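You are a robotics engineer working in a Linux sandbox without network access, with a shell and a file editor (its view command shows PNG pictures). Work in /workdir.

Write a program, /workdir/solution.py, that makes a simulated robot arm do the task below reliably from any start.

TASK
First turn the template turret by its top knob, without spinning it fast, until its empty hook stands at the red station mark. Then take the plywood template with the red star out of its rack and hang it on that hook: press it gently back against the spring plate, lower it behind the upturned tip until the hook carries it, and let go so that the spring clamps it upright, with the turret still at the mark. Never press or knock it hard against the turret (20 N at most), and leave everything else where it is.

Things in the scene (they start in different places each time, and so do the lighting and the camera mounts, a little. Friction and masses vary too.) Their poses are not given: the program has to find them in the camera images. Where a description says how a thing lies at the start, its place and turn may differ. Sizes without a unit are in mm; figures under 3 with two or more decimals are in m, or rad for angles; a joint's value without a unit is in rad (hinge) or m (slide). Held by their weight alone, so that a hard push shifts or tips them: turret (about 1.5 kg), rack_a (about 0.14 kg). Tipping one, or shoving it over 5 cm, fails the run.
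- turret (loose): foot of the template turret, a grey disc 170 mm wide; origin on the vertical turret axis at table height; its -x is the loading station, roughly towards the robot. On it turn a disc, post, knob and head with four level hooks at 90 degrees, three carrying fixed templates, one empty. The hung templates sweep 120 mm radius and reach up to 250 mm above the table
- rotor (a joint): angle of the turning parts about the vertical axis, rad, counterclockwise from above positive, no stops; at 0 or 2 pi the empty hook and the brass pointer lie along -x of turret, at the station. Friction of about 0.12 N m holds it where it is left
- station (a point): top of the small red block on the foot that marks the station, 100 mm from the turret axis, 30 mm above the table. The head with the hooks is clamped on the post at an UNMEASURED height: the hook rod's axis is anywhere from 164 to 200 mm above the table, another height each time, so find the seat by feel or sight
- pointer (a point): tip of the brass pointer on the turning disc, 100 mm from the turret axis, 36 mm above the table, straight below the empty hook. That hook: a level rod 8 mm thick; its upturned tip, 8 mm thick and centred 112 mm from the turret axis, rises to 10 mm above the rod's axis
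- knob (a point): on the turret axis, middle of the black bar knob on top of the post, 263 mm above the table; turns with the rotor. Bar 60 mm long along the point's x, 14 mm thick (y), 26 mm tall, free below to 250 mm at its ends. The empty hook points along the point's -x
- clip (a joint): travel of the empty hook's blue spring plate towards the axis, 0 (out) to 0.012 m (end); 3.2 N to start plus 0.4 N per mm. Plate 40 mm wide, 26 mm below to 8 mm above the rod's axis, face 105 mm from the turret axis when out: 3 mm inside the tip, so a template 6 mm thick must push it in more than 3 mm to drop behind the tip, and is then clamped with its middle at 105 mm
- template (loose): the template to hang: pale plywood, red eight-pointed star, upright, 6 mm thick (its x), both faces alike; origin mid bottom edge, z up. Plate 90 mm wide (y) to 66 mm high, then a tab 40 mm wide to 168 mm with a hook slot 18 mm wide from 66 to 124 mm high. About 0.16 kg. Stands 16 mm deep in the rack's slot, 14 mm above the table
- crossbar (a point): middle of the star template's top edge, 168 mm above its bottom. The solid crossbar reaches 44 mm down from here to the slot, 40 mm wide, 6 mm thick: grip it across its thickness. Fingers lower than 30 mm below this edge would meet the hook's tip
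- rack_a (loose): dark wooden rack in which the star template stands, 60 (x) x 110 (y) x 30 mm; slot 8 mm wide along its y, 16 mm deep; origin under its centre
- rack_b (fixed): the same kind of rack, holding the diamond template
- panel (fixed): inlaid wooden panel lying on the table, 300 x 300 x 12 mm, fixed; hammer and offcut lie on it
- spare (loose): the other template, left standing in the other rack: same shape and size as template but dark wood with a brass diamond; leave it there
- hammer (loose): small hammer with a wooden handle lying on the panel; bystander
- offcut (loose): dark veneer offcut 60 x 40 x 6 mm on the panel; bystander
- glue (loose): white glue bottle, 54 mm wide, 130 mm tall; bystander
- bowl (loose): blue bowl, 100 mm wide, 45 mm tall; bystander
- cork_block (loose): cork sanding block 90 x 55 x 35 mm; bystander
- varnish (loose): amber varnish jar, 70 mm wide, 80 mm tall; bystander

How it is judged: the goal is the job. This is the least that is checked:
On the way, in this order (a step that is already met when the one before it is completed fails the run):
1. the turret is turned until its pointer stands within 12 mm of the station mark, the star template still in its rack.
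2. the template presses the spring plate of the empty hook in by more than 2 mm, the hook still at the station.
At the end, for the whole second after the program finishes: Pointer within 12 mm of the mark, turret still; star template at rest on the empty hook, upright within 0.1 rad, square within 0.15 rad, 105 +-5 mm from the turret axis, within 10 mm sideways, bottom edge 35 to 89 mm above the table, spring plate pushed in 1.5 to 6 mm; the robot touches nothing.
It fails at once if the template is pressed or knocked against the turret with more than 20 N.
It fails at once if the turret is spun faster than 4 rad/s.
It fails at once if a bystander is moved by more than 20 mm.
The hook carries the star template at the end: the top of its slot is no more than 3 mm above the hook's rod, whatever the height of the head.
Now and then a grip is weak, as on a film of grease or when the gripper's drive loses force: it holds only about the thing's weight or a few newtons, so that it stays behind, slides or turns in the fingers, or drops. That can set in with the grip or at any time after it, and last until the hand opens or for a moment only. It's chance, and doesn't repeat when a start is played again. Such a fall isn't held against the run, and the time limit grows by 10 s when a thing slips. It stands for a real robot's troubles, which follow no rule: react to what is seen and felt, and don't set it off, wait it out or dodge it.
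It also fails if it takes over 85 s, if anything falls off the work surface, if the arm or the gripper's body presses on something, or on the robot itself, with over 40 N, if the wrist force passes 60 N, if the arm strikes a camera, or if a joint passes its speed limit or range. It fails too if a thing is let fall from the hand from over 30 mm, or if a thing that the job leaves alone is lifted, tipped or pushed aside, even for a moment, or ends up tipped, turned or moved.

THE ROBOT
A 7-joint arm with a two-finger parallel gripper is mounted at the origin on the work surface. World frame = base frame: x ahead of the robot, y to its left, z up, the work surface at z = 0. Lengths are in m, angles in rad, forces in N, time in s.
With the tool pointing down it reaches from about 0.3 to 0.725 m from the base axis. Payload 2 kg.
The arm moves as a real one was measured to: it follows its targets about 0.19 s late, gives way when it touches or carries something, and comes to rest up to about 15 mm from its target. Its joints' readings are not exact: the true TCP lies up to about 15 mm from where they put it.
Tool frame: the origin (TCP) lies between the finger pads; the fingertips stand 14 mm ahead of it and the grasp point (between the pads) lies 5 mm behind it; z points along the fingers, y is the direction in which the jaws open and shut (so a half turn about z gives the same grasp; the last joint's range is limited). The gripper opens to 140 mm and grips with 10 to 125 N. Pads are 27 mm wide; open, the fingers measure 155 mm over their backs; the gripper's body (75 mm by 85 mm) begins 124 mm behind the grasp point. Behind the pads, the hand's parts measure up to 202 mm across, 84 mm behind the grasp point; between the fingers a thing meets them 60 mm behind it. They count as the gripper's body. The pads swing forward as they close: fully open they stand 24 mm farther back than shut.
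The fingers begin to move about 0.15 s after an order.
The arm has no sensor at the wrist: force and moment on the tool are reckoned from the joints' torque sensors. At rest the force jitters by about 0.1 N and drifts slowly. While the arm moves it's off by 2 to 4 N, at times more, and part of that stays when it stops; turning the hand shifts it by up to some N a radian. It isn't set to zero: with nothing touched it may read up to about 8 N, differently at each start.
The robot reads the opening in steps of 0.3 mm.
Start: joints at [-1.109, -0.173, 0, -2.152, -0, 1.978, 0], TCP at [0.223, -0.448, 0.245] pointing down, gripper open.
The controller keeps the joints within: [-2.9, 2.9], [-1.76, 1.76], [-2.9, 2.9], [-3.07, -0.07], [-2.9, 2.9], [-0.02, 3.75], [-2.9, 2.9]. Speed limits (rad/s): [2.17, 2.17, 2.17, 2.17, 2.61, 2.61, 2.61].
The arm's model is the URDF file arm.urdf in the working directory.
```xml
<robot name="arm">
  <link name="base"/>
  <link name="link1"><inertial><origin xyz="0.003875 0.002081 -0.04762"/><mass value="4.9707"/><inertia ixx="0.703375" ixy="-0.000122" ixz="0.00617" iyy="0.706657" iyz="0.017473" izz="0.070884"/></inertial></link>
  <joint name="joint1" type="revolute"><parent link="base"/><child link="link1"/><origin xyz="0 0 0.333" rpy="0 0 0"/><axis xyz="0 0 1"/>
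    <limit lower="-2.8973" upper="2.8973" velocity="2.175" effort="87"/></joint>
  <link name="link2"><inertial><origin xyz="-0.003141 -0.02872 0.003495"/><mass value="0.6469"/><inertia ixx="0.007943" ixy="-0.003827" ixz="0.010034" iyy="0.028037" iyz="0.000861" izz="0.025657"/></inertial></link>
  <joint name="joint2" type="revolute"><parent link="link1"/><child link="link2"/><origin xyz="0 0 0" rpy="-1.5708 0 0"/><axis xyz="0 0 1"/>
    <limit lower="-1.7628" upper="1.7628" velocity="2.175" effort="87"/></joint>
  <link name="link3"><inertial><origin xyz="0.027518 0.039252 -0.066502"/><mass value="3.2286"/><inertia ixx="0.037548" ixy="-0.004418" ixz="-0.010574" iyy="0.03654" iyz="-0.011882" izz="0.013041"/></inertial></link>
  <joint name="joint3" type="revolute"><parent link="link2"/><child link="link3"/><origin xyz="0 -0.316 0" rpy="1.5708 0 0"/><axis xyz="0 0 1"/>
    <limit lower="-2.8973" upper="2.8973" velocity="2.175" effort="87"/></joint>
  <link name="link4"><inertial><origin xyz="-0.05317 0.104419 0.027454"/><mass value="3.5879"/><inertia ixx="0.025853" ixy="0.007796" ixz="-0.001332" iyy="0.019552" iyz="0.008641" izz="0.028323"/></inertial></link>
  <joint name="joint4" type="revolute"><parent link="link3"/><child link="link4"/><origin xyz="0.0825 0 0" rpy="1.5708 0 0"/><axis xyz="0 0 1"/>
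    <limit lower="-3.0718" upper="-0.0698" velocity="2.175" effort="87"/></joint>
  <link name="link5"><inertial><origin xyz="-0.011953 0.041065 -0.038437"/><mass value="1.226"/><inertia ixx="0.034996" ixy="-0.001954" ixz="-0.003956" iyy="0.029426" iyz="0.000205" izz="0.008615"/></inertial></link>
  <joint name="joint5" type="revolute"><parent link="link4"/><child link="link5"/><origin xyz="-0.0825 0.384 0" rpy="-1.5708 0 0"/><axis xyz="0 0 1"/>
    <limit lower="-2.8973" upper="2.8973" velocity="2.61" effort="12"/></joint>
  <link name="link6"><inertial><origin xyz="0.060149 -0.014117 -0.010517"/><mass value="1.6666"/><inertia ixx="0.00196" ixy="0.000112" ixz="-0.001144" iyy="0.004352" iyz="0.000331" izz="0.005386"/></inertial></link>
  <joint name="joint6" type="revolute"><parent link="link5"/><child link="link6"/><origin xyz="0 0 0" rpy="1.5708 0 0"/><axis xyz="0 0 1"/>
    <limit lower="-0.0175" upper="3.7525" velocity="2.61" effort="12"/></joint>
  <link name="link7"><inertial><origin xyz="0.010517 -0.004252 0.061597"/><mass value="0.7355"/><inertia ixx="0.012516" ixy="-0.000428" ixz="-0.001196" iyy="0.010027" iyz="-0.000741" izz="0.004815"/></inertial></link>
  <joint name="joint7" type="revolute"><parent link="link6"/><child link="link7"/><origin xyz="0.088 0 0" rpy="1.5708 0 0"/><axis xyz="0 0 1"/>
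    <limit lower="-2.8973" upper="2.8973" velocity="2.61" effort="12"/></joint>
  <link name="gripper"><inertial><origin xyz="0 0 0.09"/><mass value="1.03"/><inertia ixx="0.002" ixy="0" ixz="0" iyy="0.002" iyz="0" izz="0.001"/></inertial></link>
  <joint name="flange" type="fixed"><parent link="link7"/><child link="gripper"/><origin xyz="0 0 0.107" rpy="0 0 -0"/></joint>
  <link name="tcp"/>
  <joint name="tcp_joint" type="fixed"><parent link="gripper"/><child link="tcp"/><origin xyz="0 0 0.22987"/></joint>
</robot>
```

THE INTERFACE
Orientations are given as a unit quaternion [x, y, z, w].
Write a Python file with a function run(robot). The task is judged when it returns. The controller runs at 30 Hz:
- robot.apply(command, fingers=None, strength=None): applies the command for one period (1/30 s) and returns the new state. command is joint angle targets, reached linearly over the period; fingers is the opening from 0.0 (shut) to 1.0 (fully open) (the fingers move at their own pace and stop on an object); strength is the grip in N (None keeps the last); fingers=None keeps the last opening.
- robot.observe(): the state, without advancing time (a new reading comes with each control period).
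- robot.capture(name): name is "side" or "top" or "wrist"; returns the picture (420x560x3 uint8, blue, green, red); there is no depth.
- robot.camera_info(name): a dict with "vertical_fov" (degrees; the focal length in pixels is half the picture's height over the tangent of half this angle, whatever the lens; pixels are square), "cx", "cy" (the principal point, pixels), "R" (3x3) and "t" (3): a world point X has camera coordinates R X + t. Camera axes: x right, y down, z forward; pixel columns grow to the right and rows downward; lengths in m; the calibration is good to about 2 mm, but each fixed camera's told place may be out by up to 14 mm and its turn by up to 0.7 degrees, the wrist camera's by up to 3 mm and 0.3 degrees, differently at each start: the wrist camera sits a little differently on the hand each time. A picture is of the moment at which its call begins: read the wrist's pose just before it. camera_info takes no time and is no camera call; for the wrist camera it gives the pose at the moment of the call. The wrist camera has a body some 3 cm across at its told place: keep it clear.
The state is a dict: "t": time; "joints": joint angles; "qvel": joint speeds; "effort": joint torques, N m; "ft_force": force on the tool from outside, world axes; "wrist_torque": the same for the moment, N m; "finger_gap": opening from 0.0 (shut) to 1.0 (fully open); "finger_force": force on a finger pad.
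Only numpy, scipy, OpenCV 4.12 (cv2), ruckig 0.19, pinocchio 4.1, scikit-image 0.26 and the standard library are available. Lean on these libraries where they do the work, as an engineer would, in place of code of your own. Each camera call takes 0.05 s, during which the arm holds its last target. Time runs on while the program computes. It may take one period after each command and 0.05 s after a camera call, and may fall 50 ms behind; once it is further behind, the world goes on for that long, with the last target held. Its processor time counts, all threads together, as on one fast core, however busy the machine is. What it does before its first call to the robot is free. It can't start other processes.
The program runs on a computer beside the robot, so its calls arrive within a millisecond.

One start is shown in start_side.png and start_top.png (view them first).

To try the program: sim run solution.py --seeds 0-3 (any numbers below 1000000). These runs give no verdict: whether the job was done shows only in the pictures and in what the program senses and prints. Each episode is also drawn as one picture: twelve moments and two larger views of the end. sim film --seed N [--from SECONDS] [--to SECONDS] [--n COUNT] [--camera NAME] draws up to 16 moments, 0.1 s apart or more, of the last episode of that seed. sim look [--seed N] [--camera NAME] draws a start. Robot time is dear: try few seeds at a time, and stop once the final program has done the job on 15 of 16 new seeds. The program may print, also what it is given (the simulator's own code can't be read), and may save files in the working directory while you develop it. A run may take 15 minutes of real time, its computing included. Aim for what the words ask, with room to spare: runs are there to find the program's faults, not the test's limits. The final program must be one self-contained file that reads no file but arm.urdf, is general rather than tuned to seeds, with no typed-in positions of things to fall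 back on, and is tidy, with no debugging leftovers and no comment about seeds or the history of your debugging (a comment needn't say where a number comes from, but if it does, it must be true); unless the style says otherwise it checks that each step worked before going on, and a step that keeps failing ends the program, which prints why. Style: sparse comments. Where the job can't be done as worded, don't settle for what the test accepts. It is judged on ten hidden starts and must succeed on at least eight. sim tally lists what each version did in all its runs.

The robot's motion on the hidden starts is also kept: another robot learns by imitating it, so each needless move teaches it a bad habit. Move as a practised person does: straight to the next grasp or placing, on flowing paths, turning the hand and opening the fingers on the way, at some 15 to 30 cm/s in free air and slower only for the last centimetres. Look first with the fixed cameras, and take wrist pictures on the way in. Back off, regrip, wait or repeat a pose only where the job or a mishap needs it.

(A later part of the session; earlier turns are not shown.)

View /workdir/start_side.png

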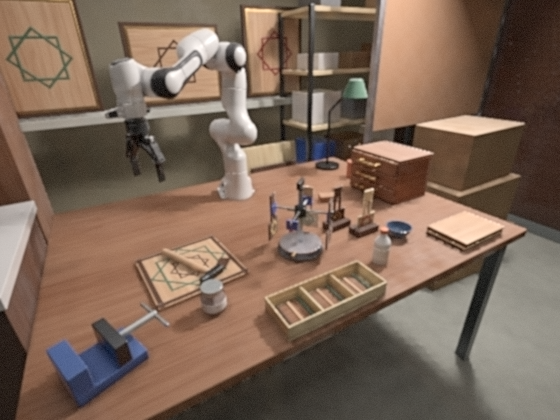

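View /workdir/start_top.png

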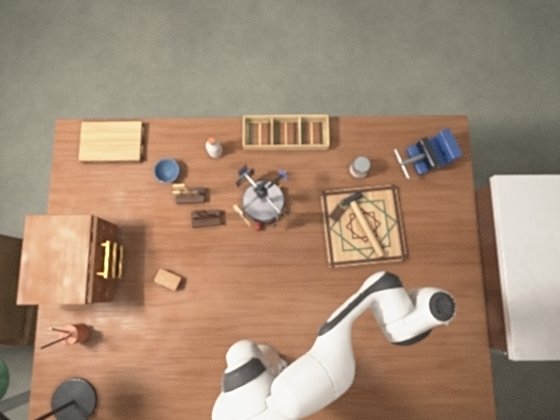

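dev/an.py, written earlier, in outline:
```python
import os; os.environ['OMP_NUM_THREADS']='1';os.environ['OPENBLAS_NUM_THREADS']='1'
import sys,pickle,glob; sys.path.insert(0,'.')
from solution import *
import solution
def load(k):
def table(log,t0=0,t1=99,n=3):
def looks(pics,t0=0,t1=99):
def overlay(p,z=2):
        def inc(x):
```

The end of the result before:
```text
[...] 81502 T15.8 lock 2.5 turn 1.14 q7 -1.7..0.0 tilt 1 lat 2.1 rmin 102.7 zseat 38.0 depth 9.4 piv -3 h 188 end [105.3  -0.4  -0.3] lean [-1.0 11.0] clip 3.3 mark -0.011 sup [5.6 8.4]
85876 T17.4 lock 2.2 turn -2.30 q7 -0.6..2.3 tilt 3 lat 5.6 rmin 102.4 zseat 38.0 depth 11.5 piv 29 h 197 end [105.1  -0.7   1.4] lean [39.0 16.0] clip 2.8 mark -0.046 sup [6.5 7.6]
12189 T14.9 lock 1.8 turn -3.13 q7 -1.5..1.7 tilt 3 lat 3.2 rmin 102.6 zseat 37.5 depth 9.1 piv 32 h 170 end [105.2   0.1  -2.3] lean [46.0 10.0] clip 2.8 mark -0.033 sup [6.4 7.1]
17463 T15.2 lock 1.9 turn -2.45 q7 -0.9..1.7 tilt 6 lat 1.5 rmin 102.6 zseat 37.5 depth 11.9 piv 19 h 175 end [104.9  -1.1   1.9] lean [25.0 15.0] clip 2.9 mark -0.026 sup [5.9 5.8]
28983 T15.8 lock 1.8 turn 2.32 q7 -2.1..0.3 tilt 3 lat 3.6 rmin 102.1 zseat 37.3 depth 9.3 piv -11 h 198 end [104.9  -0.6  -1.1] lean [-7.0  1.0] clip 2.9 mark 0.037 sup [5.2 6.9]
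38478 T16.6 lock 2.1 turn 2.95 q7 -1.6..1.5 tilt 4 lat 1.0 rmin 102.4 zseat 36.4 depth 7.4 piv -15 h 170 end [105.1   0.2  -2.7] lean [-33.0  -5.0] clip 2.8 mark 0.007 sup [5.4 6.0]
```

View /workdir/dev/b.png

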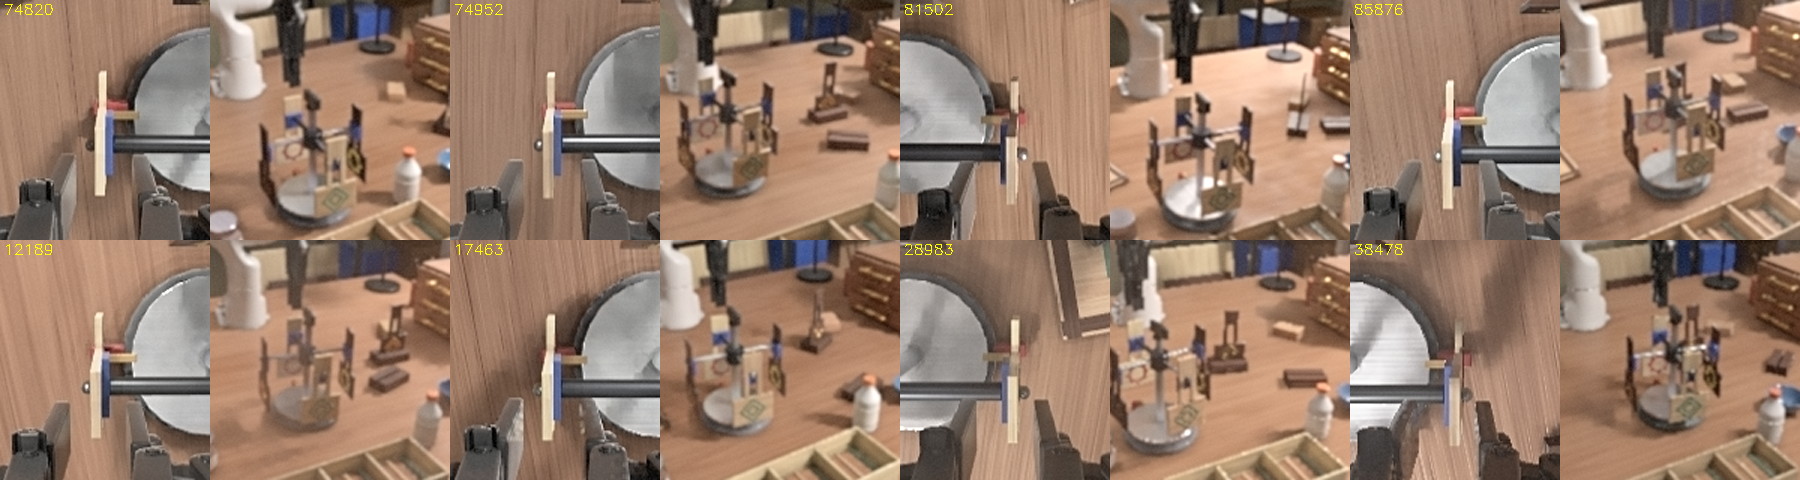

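```bash
cd /workdir; python dev/an.py dev/runs/1799223412189.pkl 9 15 3 | cut -c1-170; echo; python dev/an.py dev/runs/1799223385876.pkl 8.8 15.8 3 | cut -c1-170
```

```text
 9.07 reach_template/glide   ref [563.5 212.9 190.4] -1.31 hook [  76.8 -265.5   37.6] beh [-0.5  1.2  3.5] F [-2.0 -2.9  4.1] gap 34.0 0
 9.17 reach_template/glide   ref [563.6 213.1 180.5] -1.31 hook [  76.8 -264.7   26.9] beh [ 0.1 -1.1  3.8] F [-0.7 -2.3  3.4] gap 34.0 0
 9.32 reach_template/glide   ref [563.6 212.9 173.3] -1.31 hook [  76.7 -264.7   16.0] beh [ 0.4 -1.9  1.5] F [-0.5 -2.9  1.4] gap 34.0 0
 9.47 reach_template/glide   ref [563.7 212.8 172.1] -1.31 hook [  76.7 -264.8    7.5] beh [ 0.5 -2.0 -0.5] F [-0.9 -3.7  1.1] gap 34.0 0
 9.57 grip_template/hold     ref [563.7 212.7 172.1] -1.31 hook [  76.7 -264.6    4.2] beh [ 0.5 -2.0 -0.1] F [-0.7 -3.7  0.4] gap 34.0 0
 9.67 close/hold             ref [563.7 212.7 172.1] -1.31 hook [  76.7 -264.6    3.1] beh [ 0.4 -2.1 -0.2] F [-0.5 -4.2  0.7] gap 34.0 0
 9.77 close/hold             ref [563.7 212.6 172.1] -1.31 hook [  76.8 -264.8    3.0] beh [ 0.4 -1.9 -0.6] F [-0.4 -4.0  0.8] gap 24.1 0
 9.87 close/hold             ref [563.7 212.6 172.1] -1.31 hook [  76.6 -265.3    3.3] beh [ 0.1 -1.6 -0.8] F [ 0.3 -4.2  0.6] gap 3.3 59
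 9.97 press/glide            ref [563.7 212.6 172.3] -1.31 hook [  76.6 -265.6    3.3] beh [ 0.5 -1.1 -1.1] F [ 0.4 -3.4  0.5] gap 3.3 59
10.12 press/glide            ref [563.7 212.6 176.3] -1.31 hook [  76.6 -265.6    3.4] beh [ 0.4 -1.1 -1.0] F [ 0.4 -3.5  0.8] gap 3.3 59
10.27 press/glide            ref [563.7 212.6 190.2] -1.31 hook [  76.3 -266.0    4.7] beh [ 0.6 -0.8  0.5] F [ 0.3 -3.8 -2.5] gap 3.3 59
10.37 press/glide            ref [563.7 212.5 202.6] -1.31 hook [  76.1 -266.5    9.2] beh [ 0.9 -0.3  2.7] F [ 0.8 -5.2 -3.3] gap 3.3 59
10.52 press/glide            ref [560.7 207.6 221.3] -1.32 hook [  75.9 -266.7   24.7] beh [1.0 0.0 3.3] F [ 1.1 -5.0 -2.9] gap 3.3 59
10.62 press/glide            ref [549.1 188.8 231.0] -1.35 hook [  76.0 -266.2   38.2] beh [1.5 1.0 1.6] F [-0.3 -6.1 -1.4] gap 3.3 59
10.77 press/glide            ref [531.5 160.4 234.9] -1.40 hook [  81.8 -253.7   55.4] beh [ 1.6  3.0 -0.7] F [-1.4 -7.6  2.1] gap 3.3 59
10.92 press/glide            ref [509.2 124.1 234.5] -1.46 hook [  93.4 -221.9   64.0] beh [ 2.2  2.7 -1.6] F [-0.0 -7.1  2.4] gap 3.3 59
11.02 press/glide            ref [494.3  99.9 232.6] -1.50 hook [ 103.6 -194.1   65.3] beh [ 1.4 -0.6 -1.1] F [-0.3 -6.5  2.3] gap 3.3 59
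11.17 press/glide            ref [472.4  63.7 229.0] -1.56 hook [ 120.3 -152.6   63.5] beh [ 0.4 -3.6 -0.0] F [-1.7 -6.7  0.3] gap 3.3 59
11.27 press/glide            ref [455.7  32.9 226.0] -1.62 hook [ 131.4 -127.1   61.3] beh [-0.5 -3.7  0.5] F [-0.1 -6.6  0.9] gap 3.3 59
11.42 press/glide            ref [442.1   1.6 222.9] -1.67 hook [146.9 -88.4  57.5] beh [-1.3 -2.8  0.9] F [-0.9 -7.0  0.3] gap 3.3 59
11.57 press/glide            ref [437.2 -29.3 220.2] -1.72 hook [159.0 -50.8  53.9] beh [-1.3 -1.8  0.8] F [-2.1 -7.2  1.0] gap 3.3 59
11.67 press/glide            ref [443.9 -41.1 219.3] -1.74 hook [162.3 -26.2  51.8] beh [-2.2 -3.5  0.7] F [ 1.1 -7.0  1.0] gap 3.3 59
11.82 press/glide            ref [462.5 -46.2 219.3] -1.74 hook [157.2  -2.6  50.4] beh [-2.1 -4.4  0.1] F [ 1.0 -5.4  0.2] gap 3.3 59
11.92 press/glide            ref [471.2 -47.9 219.3] -1.74 hook [147.0   2.5  50.0] beh [-1.5 -3.6 -0.0] F [ 2.5 -5.3  0.7] gap 3.3 59
12.07 press/glide            ref [476.3 -48.9 219.4] -1.74 hook [131.3   1.5  49.3] beh [0.8 0.8 0.2] F [ 0.2 -7.0  1.2] gap 3.3 59
12.22 press/glide            ref [482.3 -50.1 219.4] -1.74 hook [122.2   1.0  48.2] beh [2.1 2.7 1.3] F [-0.0 -5.7  1.1] gap 3.3 59
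12.32 press/glide            ref [486.3 -50.8 219.5] -1.74 hook [118.2   1.6  48.0] beh [1.8 2.5 1.6] F [ 0.3 -5.0  0.1] gap 3.3 59
12.47 press/glide            ref [492.2 -51.9 219.8] -1.74 hook [112.6   2.4  48.9] beh [0.9 1.7 1.0] F [-0.3 -4.7  1.3] gap 3.3 59
12.57 press/glide            ref [494.8 -52.3 220.0] -1.74 hook [108.4   2.6  49.8] beh [0.7 1.3 0.3] F [ 1.4 -5.4  0.3] gap 3.3 59
12.72 press/hold             ref [495.1 -52.3 219.9] -1.74 hook [103.5   2.5  50.2] beh [ 1.3  1.4 -0.4] F [ 4.9 -5.2  2.5] gap 3.3 59
12.87 lower/glide            ref [495.1 -52.3 218.6] -1.74 hook [102.6   2.5  50.2] beh [ 0.7  1.4 -0.2] F [ 5.0 -4.9  3.0] gap 3.3 59
12.97 lower/glide            ref [495.1 -52.3 216.0] -1.74 hook [102.7   2.6  50.1] beh [ 0.3  1.3 -0.5] F [ 5.1 -5.0  4.6] gap 3.3 59
13.12 lower/glide            ref [495.1 -52.3 212.4] -1.74 hook [103.5   2.6  48.2] beh [-0.6  1.2 -1.3] F [ 4.0 -5.9  5.2] gap 3.3 59
13.22 lower/glide            ref [495.1 -52.3 210.5] -1.74 hook [103.6   2.7  45.4] beh [-1.0  1.2 -1.0] F [ 4.1 -5.6  6.5] gap 3.3 59
13.37 lower/glide            ref [495.1 -52.3 208.8] -1.74 hook [103.6   2.9  41.3] beh [-1.0  1.1  0.4] F [ 3.9 -5.8  4.8] gap 3.3 59
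13.52 lower/glide            ref [495.1 -52.3 206.7] -1.74 hook [103.4   3.1  39.0] beh [-0.8  0.9  0.7] F [ 3.8 -6.4  5.5] gap 3.3 59
13.62 lower/glide            ref [495.1 -52.3 205.3] -1.74 hook [103.4   3.1  38.1] beh [-0.7  0.8  0.2] F [ 3.9 -6.3  5.9] gap 3.3 59
13.77 lower/glide            ref [495.1 -52.3 203.2] -1.74 hook [103.3   3.1  37.9] beh [-0.6  0.8 -1.4] F [ 4.9 -6.2  8.1] gap 3.3 59
13.87 let_go/hold            ref [494.4 -52.3 204.5] -1.74 hook [103.3   3.1  37.8] beh [-0.6  0.7 -2.7] F [ 5.5 -6.0 10.0] gap 3.3 60
13.97 let_go/hold            ref [493.9 -52.3 206.1] -1.74 hook [103.8   3.1  37.7] beh [-0.8  0.7 -3.6] F [ 0.9 -6.3  6.8] gap 3.3 59
14.07 open/hold              ref [493.7 -52.3 206.5] -1.74 hook [105.0   3.2  37.7] beh [-1.5  0.7 -3.1] F [-0.4 -7.0  5.4] gap 3.3 59
14.17 open/hold              ref [493.7 -52.3 206.5] -1.74 hook [105.1   3.2  37.6] beh [-1.4  0.7 -2.0] F [-1.0 -7.1  1.7] gap 5.6 13
14.27 hang_template/glide    ref [493.7 -52.3 206.6] -1.74 hook [105.2   3.2  37.5] beh [-1.3  0.7 -1.3] F [-1.3 -6.0  3.7] gap 27.1 0
14.42 hang_template/glide    ref [493.7 -52.3 211.0] -1.74 hook [104.3   3.5  37.5] beh [-0.9  0.7 -0.9] F [-0.5 -6.1  3.6] gap 28.0 0
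14.57 hang_template/glide    ref [493.7 -52.3 231.7] -1.74 hook [103.6   3.7  39.0] beh [-0.2  0.8  0.8] F [-0.1 -6.1  1.7] gap 28.0 0
14.67 hang_template/glide    ref [493.7 -52.3 250.2] -1.74 hook [102.8   3.9  46.0] beh [0.9 0.6 3.4] F [ 0.0 -6.8 -0.8] gap 28.0 0
14.82 hang_template/glide    ref [493.7 -52.3 264.8] -1.74 hook [102.5   4.1  69.3] beh [1.0 0.5 3.2] F [ 0.1 -7.9  0.4] gap 28.0 0
14.92 hang_template/glide    ref [493.7 -52.3 266.5] -1.74 hook [102.0   4.0  85.3] beh [ 1.5  0.7 -0.3] F [-0.5 -6.2  1.1] gap 28.0 0
 9.17 te0.70               ax [596.0 -62.9 169.9   0.0] [-0.1 -0.0] rot 2.977 mk 2.948/0.39 tem [563.8 213.0 182.1] [ -1.0   1.0 264.0] mnt [-1.9  0.7  2.4]
 9.38 te0.74               ax [595.9 -63.1 169.9   0.0] [-0.1 -0.0] rot 2.977 mk 2.948/0.39 tem [563.8 212.7 182.1] [ -1.0   1.0 264.0] mnt [-1.9  0.7  2.4]
 9.97 te0.66               ax [595.7 -63.1 169.9   0.0] [-0.1 -0.1] rot 2.976 mk 2.948/0.39 tem [-2.2  0.1  9.9] [  27.0   -0.0 1570.0] mnt [-1.8  0.6  2.1]
10.18 te0.70               ax [595.7 -63.1 169.9   0.0] [-0.1 -0.1] rot 2.976 mk 2.948/0.39 tem [-2.4  0.1 10.3] [  31.0    0.0 1569.0] mnt [-1.8  0.6  2.1]
10.40 te0.70               ax [595.7 -63.1 169.9   0.0] [-0.1 -0.1] rot 2.976 mk 2.948/0.39 tem [-2.4  0.1 10.6] [  32.0    0.0 1569.0] mnt [-1.8  0.6  2.1]
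10.62 tu-0.00 te0.69       ax [595.7 -63.1 169.9   0.0] [-0.1 -0.1] rot 2.976 mk 2.948/0.39 tem [-2.5  0.1 10.9] [  33.0    0.0 1568.0] mnt [-1.8  0.6  2.0]
10.83 te0.68               ax [595.7 -63.1 169.9   0.0] [-0.1 -0.1] rot 2.976 mk 2.948/0.39 tem [-2.6  0.1 11.0] [  32.0    0.0 1568.0] mnt [-1.8  0.6  2.0]
11.05 tu-0.31 te0.65       ax [595.7 -63.1 169.9   0.0] [-0.1 -0.1] rot 2.976 mk 2.948/0.39 tem [-2.5  0.1 10.6] [  31.0    1.0 1567.0] mnt [-1.8  0.6  2.0]
11.27 te0.68               ax [595.7 -63.1 169.9   0.0] [-0.1 -0.1] rot 2.976 mk 2.948/0.39 tem [-2.5  0.1 10.8] [  31.0    1.0 1567.0] mnt [-1.8  0.6  2.0]
11.48 tu0.74 te0.64        ax [596.0 -65.0 169.9   0.0] [-0.1 -0.1] rot 2.974 mk 2.948/0.39 tem [-2.6  0.1 10.7] [  30.0    1.0 1567.0] mnt [-1.8  0.6  2.2]
11.70 tu0.61 te0.64        ax [596.7 -65.6 169.9   0.0] [-0.1 -0.1] rot 2.971 mk 2.946/0.39 tem [-2.6  0.1 10.5] [  31.0    1.0 1567.0] mnt [-1.8  0.6  2.2]
11.92 tu0.61 te0.65        ax [596.6 -65.7 169.9   0.0] [-0.1 -0.1] rot 2.972 mk 2.944/0.39 tem [-2.6  0.1 10.4] [  30.0    1.0 1566.0] mnt [-1.8  0.6  2.2]
12.13 tu0.63 te0.65        ax [596.7 -65.9 169.9   0.0] [-0.1 -0.1] rot 2.971 mk 2.944/0.39 tem [-2.6  0.1 10.3] [  30.0    1.0 1566.0] mnt [-1.8  0.6  2.4]
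12.35 tu0.68 te0.66        ax [596.7 -65.9 169.9   0.4] [-0.1 -0.2] rot 2.971 mk 2.943/0.39 tem [-2.6  0.0  9.7] [  30.0    2.0 1566.0] mnt [-1.8  0.6  2.4]
12.57 tu0.64 te0.67        ax [596.7 -66.0 169.9   0.4] [-0.2 -0.0] rot 2.971 mk 2.942/0.38 tem [-2.6  0.0 10.0] [  27.0    2.0 1566.0] mnt [-1.8  0.6  2.4]
12.78 tu0.64 te0.68        ax [596.8 -66.0 169.9   4.7] [-0.0  1.0] rot 2.971 mk 2.942/0.38 tem [-2.7  0.0 10.0] [  28.0   11.0 1566.0] mnt [-1.8  0.6  2.4]
13.00 tu0.65 te0.68        ax [596.9 -66.0 169.9   4.9] [-0.2 -0.1] rot 2.971 mk 2.942/0.38 tem [-2.7  0.0 10.2] [  28.0   12.0 1566.0] mnt [-1.8  0.6  2.4]
13.22 tu0.64 te0.67        ax [596.9 -66.0 169.9   3.8] [-0.4  0.1] rot 2.970 mk 2.941/0.38 tem [-2.7  0.0  9.7] [  31.0   12.0 1566.0] mnt [-1.8  0.6  2.4]
13.43 tu0.64 te0.68        ax [596.9 -66.1 170.0   4.2] [-0.3 -0.2] rot 2.970 mk 2.941/0.38 tem [-2.7  0.0  9.3] [  31.0   12.0 1565.0] mnt [-1.8  0.6  2.5]
13.65 tu0.63 te0.68        ax [596.9 -66.1 170.0   4.3] [0.1 0.1] rot 2.970 mk 2.940/0.38 tem [-2.6  0.0  9.1] [  32.0   11.0 1565.0] mnt [-1.8  0.6  2.5]
14.27 tu0.64 te0.77        ax [596.7 -65.4 170.0   2.9] [-0.0 -0.0] rot 2.972 mk 2.940/0.38 tem [493.3 -49.2 216.8] [  42.0   10.0 -172.0] mnt [-1.8  0.6  2.5]
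14.48 tu0.65 te0.79        ax [596.7 -65.2 170.0   2.9] [-0.0 -0.0] rot 2.972 mk 2.940/0.38 tem [493.3 -49.2 216.5] [  44.0   10.0 -173.0] mnt [-1.8  0.6  2.5]
14.70 tu0.64 te0.76        ax [596.8 -65.0 170.0   2.9] [-0.1 -0.0] rot 2.972 mk 2.939/0.38 tem [493.3 -49.3 216.0] [  45.0   10.0 -172.0] mnt [-1.8  0.6  2.5]
14.92 tu0.64 te0.71        ax [596.8 -64.8 170.0   2.8] [-0.1  0.0] rot 2.973 mk 2.939/0.38 tem [493.2 -49.3 215.6] [  46.0   10.0 -172.0] mnt [-1.8  0.6  2.7]

 8.84 reach_template/glide   ref [500.6 308.6 203.9] -1.74 hook [ 194.7 -338.7   34.0] beh [-2.8  3.6  1.6] F [-1.1  2.9 -0.1] gap 34.0 0
 8.99 reach_template/glide   ref [500.7 308.6 191.0] -1.74 hook [ 196.2 -341.5   11.8] beh [-1.8  1.5  2.6] F [-1.5  2.3  0.9] gap 34.0 0
 9.09 reach_template/glide   ref [500.8 308.7 183.0] -1.74 hook [ 196.1 -341.0    1.0] beh [-0.8 -0.2  3.3] F [-1.7  2.2  0.1] gap 34.0 0
 9.24 reach_template/glide   ref [500.9 308.6 173.5] -1.74 hook [ 196.0 -341.2  -10.5] beh [-0.4 -0.8  1.6] F [-1.1  3.3  0.5] gap 34.0 0
 9.34 reach_template/glide   ref [500.9 308.5 172.1] -1.74 hook [ 195.9 -341.1  -16.9] beh [-0.3 -0.9  0.5] F [-0.8  4.0  0.0] gap 34.0 0
 9.49 close/hold             ref [501.0 308.4 172.1] -1.75 hook [ 195.8 -341.0  -22.9] beh [-0.2 -0.9  0.2] F [0.1 3.7 1.2] gap 34.0 0
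 9.59 close/hold             ref [501.1 308.3 172.1] -1.75 hook [ 195.6 -340.9  -23.9] beh [-0.1 -1.1  0.1] F [0.1 3.1 1.2] gap 34.0 0
 9.69 close/hold             ref [501.1 308.3 172.1] -1.75 hook [ 195.6 -340.9  -23.8] beh [-0.0 -1.1 -0.6] F [0.2 3.5 1.5] gap 15.8 0
 9.79 close/hold             ref [501.1 308.3 172.1] -1.75 hook [ 195.3 -341.3  -23.4] beh [ 0.1 -0.8 -1.1] F [-0.4  3.3 -0.1] gap 3.3 58
 9.94 press/glide            ref [501.1 308.3 173.1] -1.75 hook [ 195.4 -341.5  -23.6] beh [ 0.0 -0.6 -1.1] F [-0.2  3.8  1.4] gap 3.3 59
10.04 press/glide            ref [501.1 308.2 178.8] -1.75 hook [ 195.5 -341.5  -23.5] beh [ 0.0 -0.6 -0.9] F [-0.2  3.7 -0.3] gap 5.3 14
10.19 set_down/glide         ref [501.1 308.2 176.8] -1.75 hook [ 195.1 -342.5  -21.4] beh [0.3 0.2 0.4] F [ 0.6  4.0 -1.7] gap 5.6 9
10.29 set_down/glide         ref [501.1 308.3 172.4] -1.75 hook [ 195.0 -342.9  -20.2] beh [0.4 0.8 0.3] F [ 0.2  3.6 -1.4] gap 5.6 9
10.44 set_down/glide         ref [501.1 308.3 171.6] -1.75 hook [ 195.2 -342.6  -20.6] beh [ 0.3  0.7 -1.2] F [ 0.3  3.8 -0.2] gap 5.6 9
10.59 set_down/hold          ref [501.1 308.3 171.6] -1.75 hook [ 195.0 -342.8  -21.3] beh [ 0.5  0.7 -3.1] F [0.4 3.0 0.3] gap 5.6 9
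10.69 let_go/hold            ref [501.2 308.4 172.3] -1.75 hook [ 195.1 -342.7  -21.8] beh [ 0.4  0.7 -3.2] F [0.1 2.9 0.8] gap 5.6 9
10.79 let_go/hold            ref [501.4 308.6 173.7] -1.75 hook [ 195.2 -342.6  -22.2] beh [ 0.3  0.5 -2.9] F [0.3 3.3 0.1] gap 5.6 9
10.89 open/hold              ref [501.5 308.7 174.2] -1.75 hook [ 195.3 -342.5  -22.2] beh [ 0.1  0.4 -2.3] F [-0.1  2.8  0.5] gap 5.6 9
10.99 open/hold              ref [501.5 308.7 174.2] -1.75 hook [ 195.3 -342.5  -22.2] beh [-0.0  0.1 -1.4] F [-0.2  2.6  0.5] gap 5.6 9
11.09 open/hold              ref [501.5 308.7 174.2] -1.75 hook [ 195.4 -342.5  -22.2] beh [-0.2 -0.0 -0.7] F [-0.3  2.8 -0.1] gap 23.8 0
11.24 open/hold              ref [501.5 308.7 174.2] -1.75 hook [ 195.4 -342.5  -22.2] beh [-0.2 -0.1 -0.5] F [-0.6  3.1 -0.2] gap 28.0 0
11.34 open/hold              ref [501.5 308.7 174.2] -1.75 hook [ 195.4 -342.5  -22.3] beh [-0.2 -0.1 -0.4] F [-0.6  3.2 -0.1] gap 37.9 0
11.49 reach_template/glide   ref [501.8 310.5 174.3] -1.74 hook [ 195.4 -342.5  -22.4] beh [-0.2 -0.1 -0.3] F [-1.0  3.4 -0.2] gap 42.6 0
11.59 reach_template/glide   ref [502.3 313.4 174.7] -1.74 hook [ 195.4 -342.5  -22.7] beh [-0.2 -0.5  0.0] F [-0.9  4.1 -0.2] gap 42.6 0
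11.74 reach_template/glide   ref [502.4 314.1 174.9] -1.74 hook [ 194.9 -344.6  -23.1] beh [ 0.1 -1.5  0.7] F [-1.5  4.9 -0.0] gap 42.6 0
11.84 close/hold             ref [502.4 314.2 175.0] -1.74 hook [ 194.4 -346.7  -23.1] beh [ 0.5 -0.9  1.0] F [-1.2  4.7 -0.6] gap 42.6 0
11.94 close/hold             ref [502.4 314.2 175.0] -1.74 hook [ 194.5 -347.6  -22.9] beh [ 0.6 -0.2  1.0] F [-1.2  4.8 -0.7] gap 42.6 0
12.04 close/hold             ref [502.4 314.2 175.1] -1.74 hook [ 194.6 -347.7  -22.9] beh [ 0.4 -0.3  1.1] F [-1.3  5.1 -1.4] gap 24.4 0
12.14 close/hold             ref [502.4 314.2 175.1] -1.74 hook [ 194.4 -347.8  -22.6] beh [ 0.4 -0.4  1.1] F [-1.0  4.9 -1.7] gap 3.3 57
12.24 press/glide            ref [502.4 314.2 175.3] -1.74 hook [ 194.4 -347.9  -22.4] beh [ 0.6 -0.2  0.6] F [-1.5  5.0 -2.6] gap 3.3 57
12.39 press/glide            ref [502.4 314.2 179.3] -1.74 hook [ 194.4 -347.9  -22.4] beh [ 0.6 -0.3  0.7] F [-1.5  5.0 -2.6] gap 3.3 57
12.54 press/glide            ref [502.4 314.2 193.1] -1.74 hook [ 194.6 -347.7  -19.7] beh [ 0.4 -0.4  1.5] F [-1.7  4.1 -4.5] gap 3.3 57
12.64 press/glide            ref [502.4 314.2 205.3] -1.74 hook [ 194.3 -348.0  -12.9] beh [ 0.5 -0.3  1.6] F [-2.3  2.3 -3.9] gap 3.3 57
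12.79 press/glide            ref [501.8 307.7 223.3] -1.74 hook [ 194.2 -348.1    3.7] beh [ 0.6 -0.1  0.2] F [-2.7  2.2 -2.3] gap 3.3 57
12.89 press/glide            ref [499.6 284.8 234.0] -1.74 hook [ 194.4 -347.3   16.3] beh [ 0.6  0.9 -1.2] F [-3.2  0.9 -2.0] gap 3.3 57
13.04 press/glide            ref [496.4 251.6 240.5] -1.73 hook [ 194.9 -332.8   32.2] beh [-0.5  3.0 -2.0] F [-0.9 -0.1 -1.1] gap 3.3 57
13.19 press/glide            ref [492.3 209.7 244.3] -1.73 hook [ 192.4 -298.6   42.4] beh [ 0.4  2.8 -2.1] F [-2.8  1.4  0.0] gap 3.3 57
13.29 press/glide            ref [489.7 181.7 245.4] -1.72 hook [ 190.5 -269.0   46.1] beh [ 1.5 -0.5 -1.8] F [-3.2  2.8  0.2] gap 3.3 57
13.44 press/glide            ref [485.6 139.6 245.7] -1.72 hook [ 190.1 -224.6   48.9] beh [ 1.0 -4.0 -1.2] F [-2.2  3.9 -0.1] gap 3.3 57
13.54 press/glide            ref [482.7 104.5 245.4] -1.71 hook [ 190.1 -197.4   49.6] beh [ 0.1 -4.0 -1.0] F [-2.3  2.7 -1.0] gap 3.3 57
13.69 press/glide            ref [481.1  69.5 245.4] -1.71 hook [ 189.3 -156.4   49.5] beh [-0.4 -2.7 -0.7] F [-0.4  2.9 -1.7] gap 3.3 57
13.84 press/glide            ref [481.8  27.5 245.3] -1.70 hook [ 186.9 -114.9   49.1] beh [-0.5 -1.7 -0.4] F [-0.9  1.5 -0.4] gap 3.3 57
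13.94 press/glide            ref [485.2   0.3 245.2] -1.70 hook [184.0 -86.7  49.0] beh [-0.7 -2.5 -0.4] F [-1.0  3.1 -2.5] gap 3.3 57
14.09 press/glide            ref [497.8 -28.8 245.1] -1.69 hook [176.7 -45.5  49.0] beh [-0.8 -2.6 -0.5] F [-2.4  4.0 -2.1] gap 3.3 57
14.19 press/glide            ref [513.7 -35.9 245.1] -1.69 hook [168.8 -23.1  49.2] beh [-1.3 -3.6 -0.6] F [ 1.5  6.4 -1.0] gap 3.3 57
14.34 press/glide            ref [526.6 -37.4 245.1] -1.69 hook [150.7  -5.3  49.9] beh [ 0.0 -3.4 -1.3] F [ 0.6  6.4 -0.1] gap 3.3 57
14.49 press/glide            ref [533.5 -38.2 245.1] -1.69 hook [132.5  -4.2  49.3] beh [ 1.8  0.1 -1.0] F [ 0.2  5.0 -1.3] gap 3.3 57
14.59 press/glide            ref [537.3 -38.7 245.1] -1.69 hook [125.2  -5.5  48.4] beh [ 2.8  2.8 -0.3] F [ 0.4  5.0 -2.5] gap 3.3 57
14.74 press/glide            ref [543.2 -39.4 245.0] -1.69 hook [118.8  -5.4  47.9] beh [2.0 3.7 0.5] F [ 0.2  5.1 -3.2] gap 3.3 57
14.84 press/glide            ref [548.1 -40.1 244.9] -1.69 hook [115.4  -4.7  48.2] beh [1.1 3.2 0.3] F [ 0.2  5.8 -2.8] gap 3.3 57
14.99 press/glide            ref [552.3 -40.6 244.9] -1.69 hook [110.0  -3.9  49.0] beh [ 0.3  2.3 -0.7] F [-0.0  6.0 -3.1] gap 3.3 57
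15.14 press/glide            ref [553.4 -40.7 244.8] -1.69 hook [104.2  -3.9  49.4] beh [ 0.7  2.3 -1.3] F [ 3.2  5.2 -2.1] gap 3.3 58
15.24 lower/glide            ref [553.6 -40.7 244.8] -1.69 hook [102.6  -3.9  49.4] beh [ 0.8  2.3 -1.4] F [ 4.5  5.8 -1.2] gap 3.3 58
15.39 lower/glide            ref [553.6 -40.7 242.7] -1.69 hook [102.4  -3.9  49.3] beh [-0.1  2.3 -1.4] F [ 4.4  5.7 -0.5] gap 3.3 58
15.49 lower/glide            ref [553.6 -40.7 239.2] -1.69 hook [102.5  -3.9  49.0] beh [-0.4  2.3 -1.7] F [3.9 5.4 0.9] gap 3.3 58
15.64 lower/glide            ref [553.6 -40.7 236.7] -1.69 hook [103.4  -3.7  45.5] beh [-1.5  2.2 -1.5] F [3.0 5.6 1.9] gap 3.3 58
15.79 lower/glide            ref [553.7 -40.7 234.6] -1.69 hook [103.2  -3.3  40.7] beh [-1.5  1.8  0.1] F [3.3 4.6 2.6] gap 3.3 58
 8.91 te0.75               ax [654.4 -54.1 196.8  -0.0] [-0.1 -0.1] rot 3.023 mk 2.988/0.44 tem [500.5 309.0 182.1] [  -1.0   -2.0 -173.0] mnt [-1.3 -0.2  1.5]
 9.12 te0.75               ax [654.3 -54.5 196.8  -0.0] [-0.1 -0.1] rot 3.022 mk 2.988/0.44 tem [500.6 308.7 182.1] [  -1.0   -3.0 -175.0] mnt [-1.3 -0.2  1.5]
 9.34 te0.77               ax [654.2 -54.7 196.8  -0.0] [-0.0 -0.1] rot 3.021 mk 2.988/0.44 tem [500.7 308.5 182.1] [  -1.0   -3.0 -175.0] mnt [-1.3 -0.2  1.5]
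 9.86 te0.52               ax [654.1 -54.7 196.8  -0.0] [-0.1 -0.1] rot 3.021 mk 2.988/0.44 tem [-2.0  0.1  8.5] [  23.0   -2.0 1571.0] mnt [-1.3 -0.2  1.4]
10.07 te0.51               ax [654.1 -54.7 196.8  -0.0] [-0.1 -0.1] rot 3.021 mk 2.988/0.44 tem [-2.0 -0.1  9.1] [  24.0   -3.0 1570.0] mnt [-1.3 -0.2  1.4]
10.29 te0.48               ax [654.2 -54.7 196.8  -0.0] [-0.1 -0.1] rot 3.021 mk 2.988/0.44 tem [-1.8 -0.1  7.6] [  17.0   -2.0 1568.0] mnt [-1.3 -0.2  1.5]
10.51 te0.47               ax [654.2 -54.7 196.8  -0.0] [-0.1 -0.1] rot 3.021 mk 2.988/0.44 tem [-1.8 -0.1  8.8] [  17.0   -1.0 1567.0] mnt [-1.3 -0.2  1.5]
11.09 te0.80               ax [654.3 -54.8 196.8  -0.0] [-0.0 -0.0] rot 3.021 mk 2.988/0.44 tem [501.1 310.0 184.5] [  26.0   -4.0 -171.0] mnt [-1.3 -0.2  1.5]
11.41 te0.80               ax [654.3 -54.8 196.8   0.0] [0.0 0.0] rot 3.021 mk 2.988/0.44 tem [501.2 310.0 184.9] [  26.0   -3.0 -171.0] mnt [-1.3 -0.2  1.5]
11.62 te0.79               ax [654.2 -54.8 196.8   0.0] [0.0 0.0] rot 3.021 mk 2.988/0.44 tem [501.2 310.0 185.1] [  26.0   -3.0 -170.0] mnt [-1.3 -0.2  1.5]
12.24 te0.55               ax [654.2 -54.8 196.8   0.0] [0.0 0.0] rot 3.021 mk 2.988/0.44 tem [ 3.3 -0.9 10.8] [  31.0   -7.0 1567.0] mnt [-1.3 -0.3  1.4]
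12.46 te0.56               ax [654.2 -54.8 196.8   0.0] [0.0 0.0] rot 3.021 mk 2.988/0.44 tem [ 3.2 -1.0 10.8] [  30.0   -8.0 1567.0] mnt [-1.3 -0.3  1.4]
12.68 te0.59               ax [654.2 -54.8 196.8   0.0] [0.0 0.0] rot 3.021 mk 2.988/0.44 tem [ 3.1 -1.0 10.9] [  30.0   -9.0 1567.0] mnt [-1.3 -0.3  1.3]
12.89 te0.56               ax [654.2 -54.8 196.8   0.0] [0.0 0.0] rot 3.021 mk 2.988/0.44 tem [ 3.1 -1.0 10.9] [  30.0   -9.0 1567.0] mnt [-1.3 -0.3  1.3]
13.11 te0.60               ax [654.2 -54.8 196.8   0.0] [0.0 0.0] rot 3.021 mk 2.988/0.44 tem [ 3.1 -1.0 11.0] [  30.0   -9.0 1567.0] mnt [-1.3 -0.3  1.3]
13.32 te0.60               ax [654.2 -54.8 196.8   0.0] [0.0 0.0] rot 3.021 mk 2.988/0.44 tem [ 3.0 -1.0 11.6] [  29.0   -9.0 1567.0] mnt [-1.3 -0.3  1.3]
13.54 te0.57               ax [654.2 -54.8 196.8   0.0] [0.0 0.0] rot 3.021 mk 2.988/0.44 tem [ 3.0 -1.0 11.5] [  29.0   -9.0 1567.0] mnt [-1.3 -0.3  1.3]
13.76 te0.59               ax [654.2 -54.8 196.8   0.0] [0.0 0.0] rot 3.021 mk 2.988/0.44 tem [ 3.0 -1.0 11.7] [  30.0  -10.0 1568.0] mnt [-1.3 -0.3  1.3]
13.97 tu0.69 te0.57        ax [654.4 -54.8 196.8   0.0] [-0.1  0.0] rot 3.018 mk 2.987/0.44 tem [ 3.0 -1.1 11.7] [  30.0  -10.0 1568.0] mnt [-1.3 -0.3  1.3]
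14.19 tu0.62 te0.60        ax [654.7 -54.6 196.8  -0.0] [-0.2  0.1] rot 3.020 mk 2.986/0.44 tem [ 2.9 -1.1 11.7] [  29.0  -10.0 1568.0] mnt [-1.3 -0.3  1.4]
14.41 tu0.62 te0.59        ax [654.3 -54.6 196.8   0.3] [-0.2  0.0] rot 3.021 mk 2.985/0.44 tem [ 2.9 -1.1 11.7] [  29.0  -10.0 1568.0] mnt [-1.3 -0.3  1.3]
14.62 tu0.65 te0.58        ax [654.3 -54.6 196.8   0.4] [-0.2  0.0] rot 3.021 mk 2.984/0.44 tem [ 2.9 -1.1 11.9] [  29.0  -10.0 1568.0] mnt [-1.3 -0.3  1.3]
14.84 tu0.69 te0.59        ax [654.3 -54.6 196.8   0.4] [-0.0 -0.3] rot 3.021 mk 2.983/0.44 tem [ 2.9 -1.1 11.9] [  29.0  -10.0 1568.0] mnt [-1.3 -0.3  1.3]
15.06 tu0.68 te0.60        ax [654.4 -54.6 196.8   0.8] [-0.1  0.9] rot 3.020 mk 2.982/0.43 tem [ 2.8 -1.1 12.0] [  29.0   -2.0 1568.0] mnt [-1.4 -0.3  1.3]
15.28 tu0.69 te0.62        ax [654.4 -54.5 196.8   5.1] [-0.2  0.6] rot 3.021 mk 2.981/0.43 tem [ 2.9 -1.1 11.9] [  29.0   -4.0 1568.0] mnt [-1.4 -0.3  1.3]
15.49 tu0.68 te0.63        ax [654.4 -54.5 196.8   5.3] [-0.3 -0.3] rot 3.021 mk 2.980/0.42 tem [ 2.9 -1.1 11.8] [  29.0   -4.0 1568.0] mnt [-1.4 -0.3  1.3]
15.71 tu0.67 te0.65        ax [654.4 -54.5 196.8   4.3] [-0.0 -0.2] rot 3.021 mk 2.980/0.42 tem [ 2.9 -1.1 11.9] [  29.0   -4.0 1568.0] mnt [-1.4 -0.3  1.3]
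```

```bash
cd /workdir; python - <<'E'
import sys; sys.path.insert(0,'dev')
from an import *
cols=[]
for f in sorted(glob.glob('dev/runs/*'))[-8:]:
    log,pics,_=load(f); H=[p for p in pics if p.get('held')]; R=[p for p in pics if 'x' in p and not p['held'] and p['s']['t']<H[0]['s']['t']]
    for p in (R[-2],H[0],H[7]):
        sc=Scene.__new__(Scene); sc.held=p['held']; x=p['x'].copy(); 
        if p['held']: x[LEAN[0]]=0; x[PLACE[0]]=0; x[PLACE[2]]=.0095
        st=p['s']; v=View(p['im'],p['i']); b=sc.bodies(x,st['joints'],0); c=frame(x[MOUNT[:3]],lean=x[MOUNT[3:]])@v.from_world@forward(st['joints'])@np.linalg.inv(b['tool'])@b['template']
        P=np.array([(0,s*y,z) for s in (1,-1) for y,z in ((20,0),(20,-102),(45,-102),(45,-168))])/1e3; uv=v.pixels(carry(c,P)); u=int(uv[:,0].mean())
        im=cv2.resize(p['im'][130:290,u-7:u+8],None,fx=5,fy=5,interpolation=cv2.INTER_CUBIC)
        for q,col in zip(uv,[(0,255,0),(255,0,0),(0,255,0),(0,0,255)]*2): y=int((q[1]-130+.5)*5); cv2.line(im,(0,y),(10,y),col,1)
        cols.append(im)
cv2.imwrite('dev/a.png',np.hstack(cols))
E
python dev/an.py dev/runs/1799223412189.pkl 5.5 7 2 | cut -c1-120;  python - <<'E'
import sys; sys.path.insert(0,'dev')
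from an import *
log,pics,_=load('dev/runs/1799223412189.pkl')
for l in log[::2]:
    if 5.6<l['s']['t']<7: print('%.2f'%l['s']['t'],l['at'],'%.3f %.3f'%(l['pose'][3],yaw_of(forward(l['s']['joints']+l['bias']))))
E
```

View /workdir/dev/a.png

```text
 5.52 turn_once/glide        ref [595.9 -62.9 262.0] -0.63 hook [ 0.3  1.9 93.8] beh [-0.3 -2.2 -1.7] F [-5.6  1.1  4.7]
 5.58 turn_once/glide        ref [596.0 -63.0 262.0] -0.72 hook [ 0.4  2.0 93.8] beh [-0.5 -2.1 -1.7] F [-4.9 -0.4  5.2]
 5.65 turn_once/glide        ref [596.0 -63.0 262.0] -0.82 hook [ 0.6  2.0 93.7] beh [-0.7 -2.1 -1.7] F [-3.8 -1.8  6.7]
 5.72 turn_once/glide        ref [596.0 -63.0 262.0] -0.91 hook [ 0.8  2.0 93.7] beh [-0.8 -2.1 -1.7] F [-3.3 -0.6  5.9]
 5.83 turn_once/glide        ref [596.0 -63.1 262.0] -1.07 hook [-0.1  2.0 93.7] beh [-0.1 -2.3 -1.7] F [-3.3 -1.9  4.4]
 5.90 turn_once/glide        ref [596.0 -63.2 262.0] -1.17 hook [ 0.0  2.0 93.7] beh [-0.2 -2.3 -1.6] F [-5.0 -2.5  3.7]
 5.97 turn_once/glide        ref [596.1 -63.2 262.0] -1.26 hook [ 0.1  1.9 93.6] beh [-0.2 -2.3 -1.6] F [-5.7 -1.5  4.5]
 6.03 turn_once/glide        ref [596.1 -63.2 262.0] -1.36 hook [ 0.2  1.9 93.6] beh [-0.3 -2.1 -1.6] F [-5.2 -0.5  4.5]
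 6.15 turn_once/glide        ref [596.1 -63.2 262.0] -1.52 hook [-0.3  1.7 93.5] beh [ 0.5 -1.9 -1.5] F [-4.7 -2.3  4.4]
 6.22 turn_once/glide        ref [596.2 -63.2 262.0] -1.60 hook [-0.2  1.6 93.5] beh [ 0.4 -1.8 -1.5] F [-4.1 -4.4  3.6]
 6.28 turn_once/glide        ref [596.2 -63.2 262.0] -1.67 hook [-0.2  1.5 93.5] beh [ 0.3 -1.7 -1.4] F [-3.9 -4.3  5.0]
 6.35 turn_once/glide        ref [596.2 -63.2 262.0] -1.72 hook [-0.1  1.5 93.5] beh [ 0.2 -1.6 -1.4] F [-4.3 -4.0  6.4]
 6.47 turn_once/glide        ref [596.3 -63.2 262.0] -1.76 hook [-0.3  1.5 93.4] beh [ 0.6 -1.4 -1.4] F [-1.7 -6.0  8.0]
 6.53 turn_once/glide        ref [596.3 -63.1 262.0] -1.76 hook [-0.3  1.4 93.5] beh [ 0.5 -1.3 -1.4] F [-1.8 -5.9  7.7]
 6.60 turn_once/glide        ref [596.4 -63.1 262.0] -1.76 hook [-0.3  1.4 93.5] beh [ 0.4 -1.3 -1.4] F [-2.5 -5.5  8.3]
 6.67 turn_once/hold         ref [596.4 -63.0 262.0] -1.76 hook [-0.3  1.4 93.5] beh [ 0.3 -1.3 -1.4] F [-2.1 -5.1  7.7]
 6.78 open/hold              ref [596.4 -63.0 262.0] -1.76 hook [-0.4  1.4 93.5] beh [ 0.5 -1.2 -1.4] F [-0.9 -5.6  7.8]
 6.85 open/hold              ref [596.4 -63.0 262.0] -1.76 hook [-0.4  1.4 93.5] beh [ 0.5 -1.3 -1.4] F [-1.0 -5.6  7.7]
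 6.92 open/hold              ref [596.4 -63.0 262.0] -1.76 hook [-0.3  1.3 93.4] beh [ 0.5 -1.3 -1.4] F [-1.1 -6.4  3.6]
 5.75 tu0.70               ax [596.1 -63.3 169.9   0.1] [0.4 0.7] rot 4.034 mk 2.962/0.44 tem [569.5 209.8 182.0] [ -0.0
 6.07 tu0.67               ax [596.3 -63.2 169.9   0.1] [-0.8  1.5] rot 3.589 mk 2.959/0.43 tem [569.6 210.0 182.0] [ -0
 6.38 tu0.64               ax [596.4 -63.0 169.9   0.1] [-1.0  2.4] rot 3.157 mk 2.957/0.43 tem [569.7 210.1 182.0] [ -0
 6.70 tu0.66               ax [596.6 -62.9 170.0   0.0] [-0.6  1.8] rot 2.973 mk 2.954/0.42 tem [569.7 210.2 182.0] [ -0
 6.92 tu0.65               ax [596.7 -62.9 170.0   0.0] [-0.5  1.5] rot 2.966 mk 2.953/0.42 tem [569.8 210.3 182.0] [ -0
 7.00 tu0.67               ax [596.9 -62.5 170.0   0.0] [-0.1  0.0] rot 2.967 mk 2.952/0.41 tem [569.8 210.4 182.0] [ -0
5.65 turn_once/glide -0.816 -0.544
5.72 turn_once/glide -0.910 -0.638
5.83 turn_once/glide -1.074 -0.808
5.90 turn_once/glide -1.168 -0.897
5.97 turn_once/glide -1.262 -0.989
6.03 turn_once/glide -1.356 -1.083
6.15 turn_once/glide -1.518 -1.253
6.22 turn_once/glide -1.602 -1.342
6.28 turn_once/glide -1.670 -1.433
6.35 turn_once/glide -1.718 -1.521
6.47 turn_once/glide -1.755 -1.648
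6.53 turn_once/glide -1.760 -1.696
6.60 turn_once/glide -1.761 -1.726
6.67 turn_once/hold -1.762 -1.742
6.78 open/hold -1.762 -1.751
6.85 open/hold -1.762 -1.752
6.92 open/hold -1.762 -1.753
```

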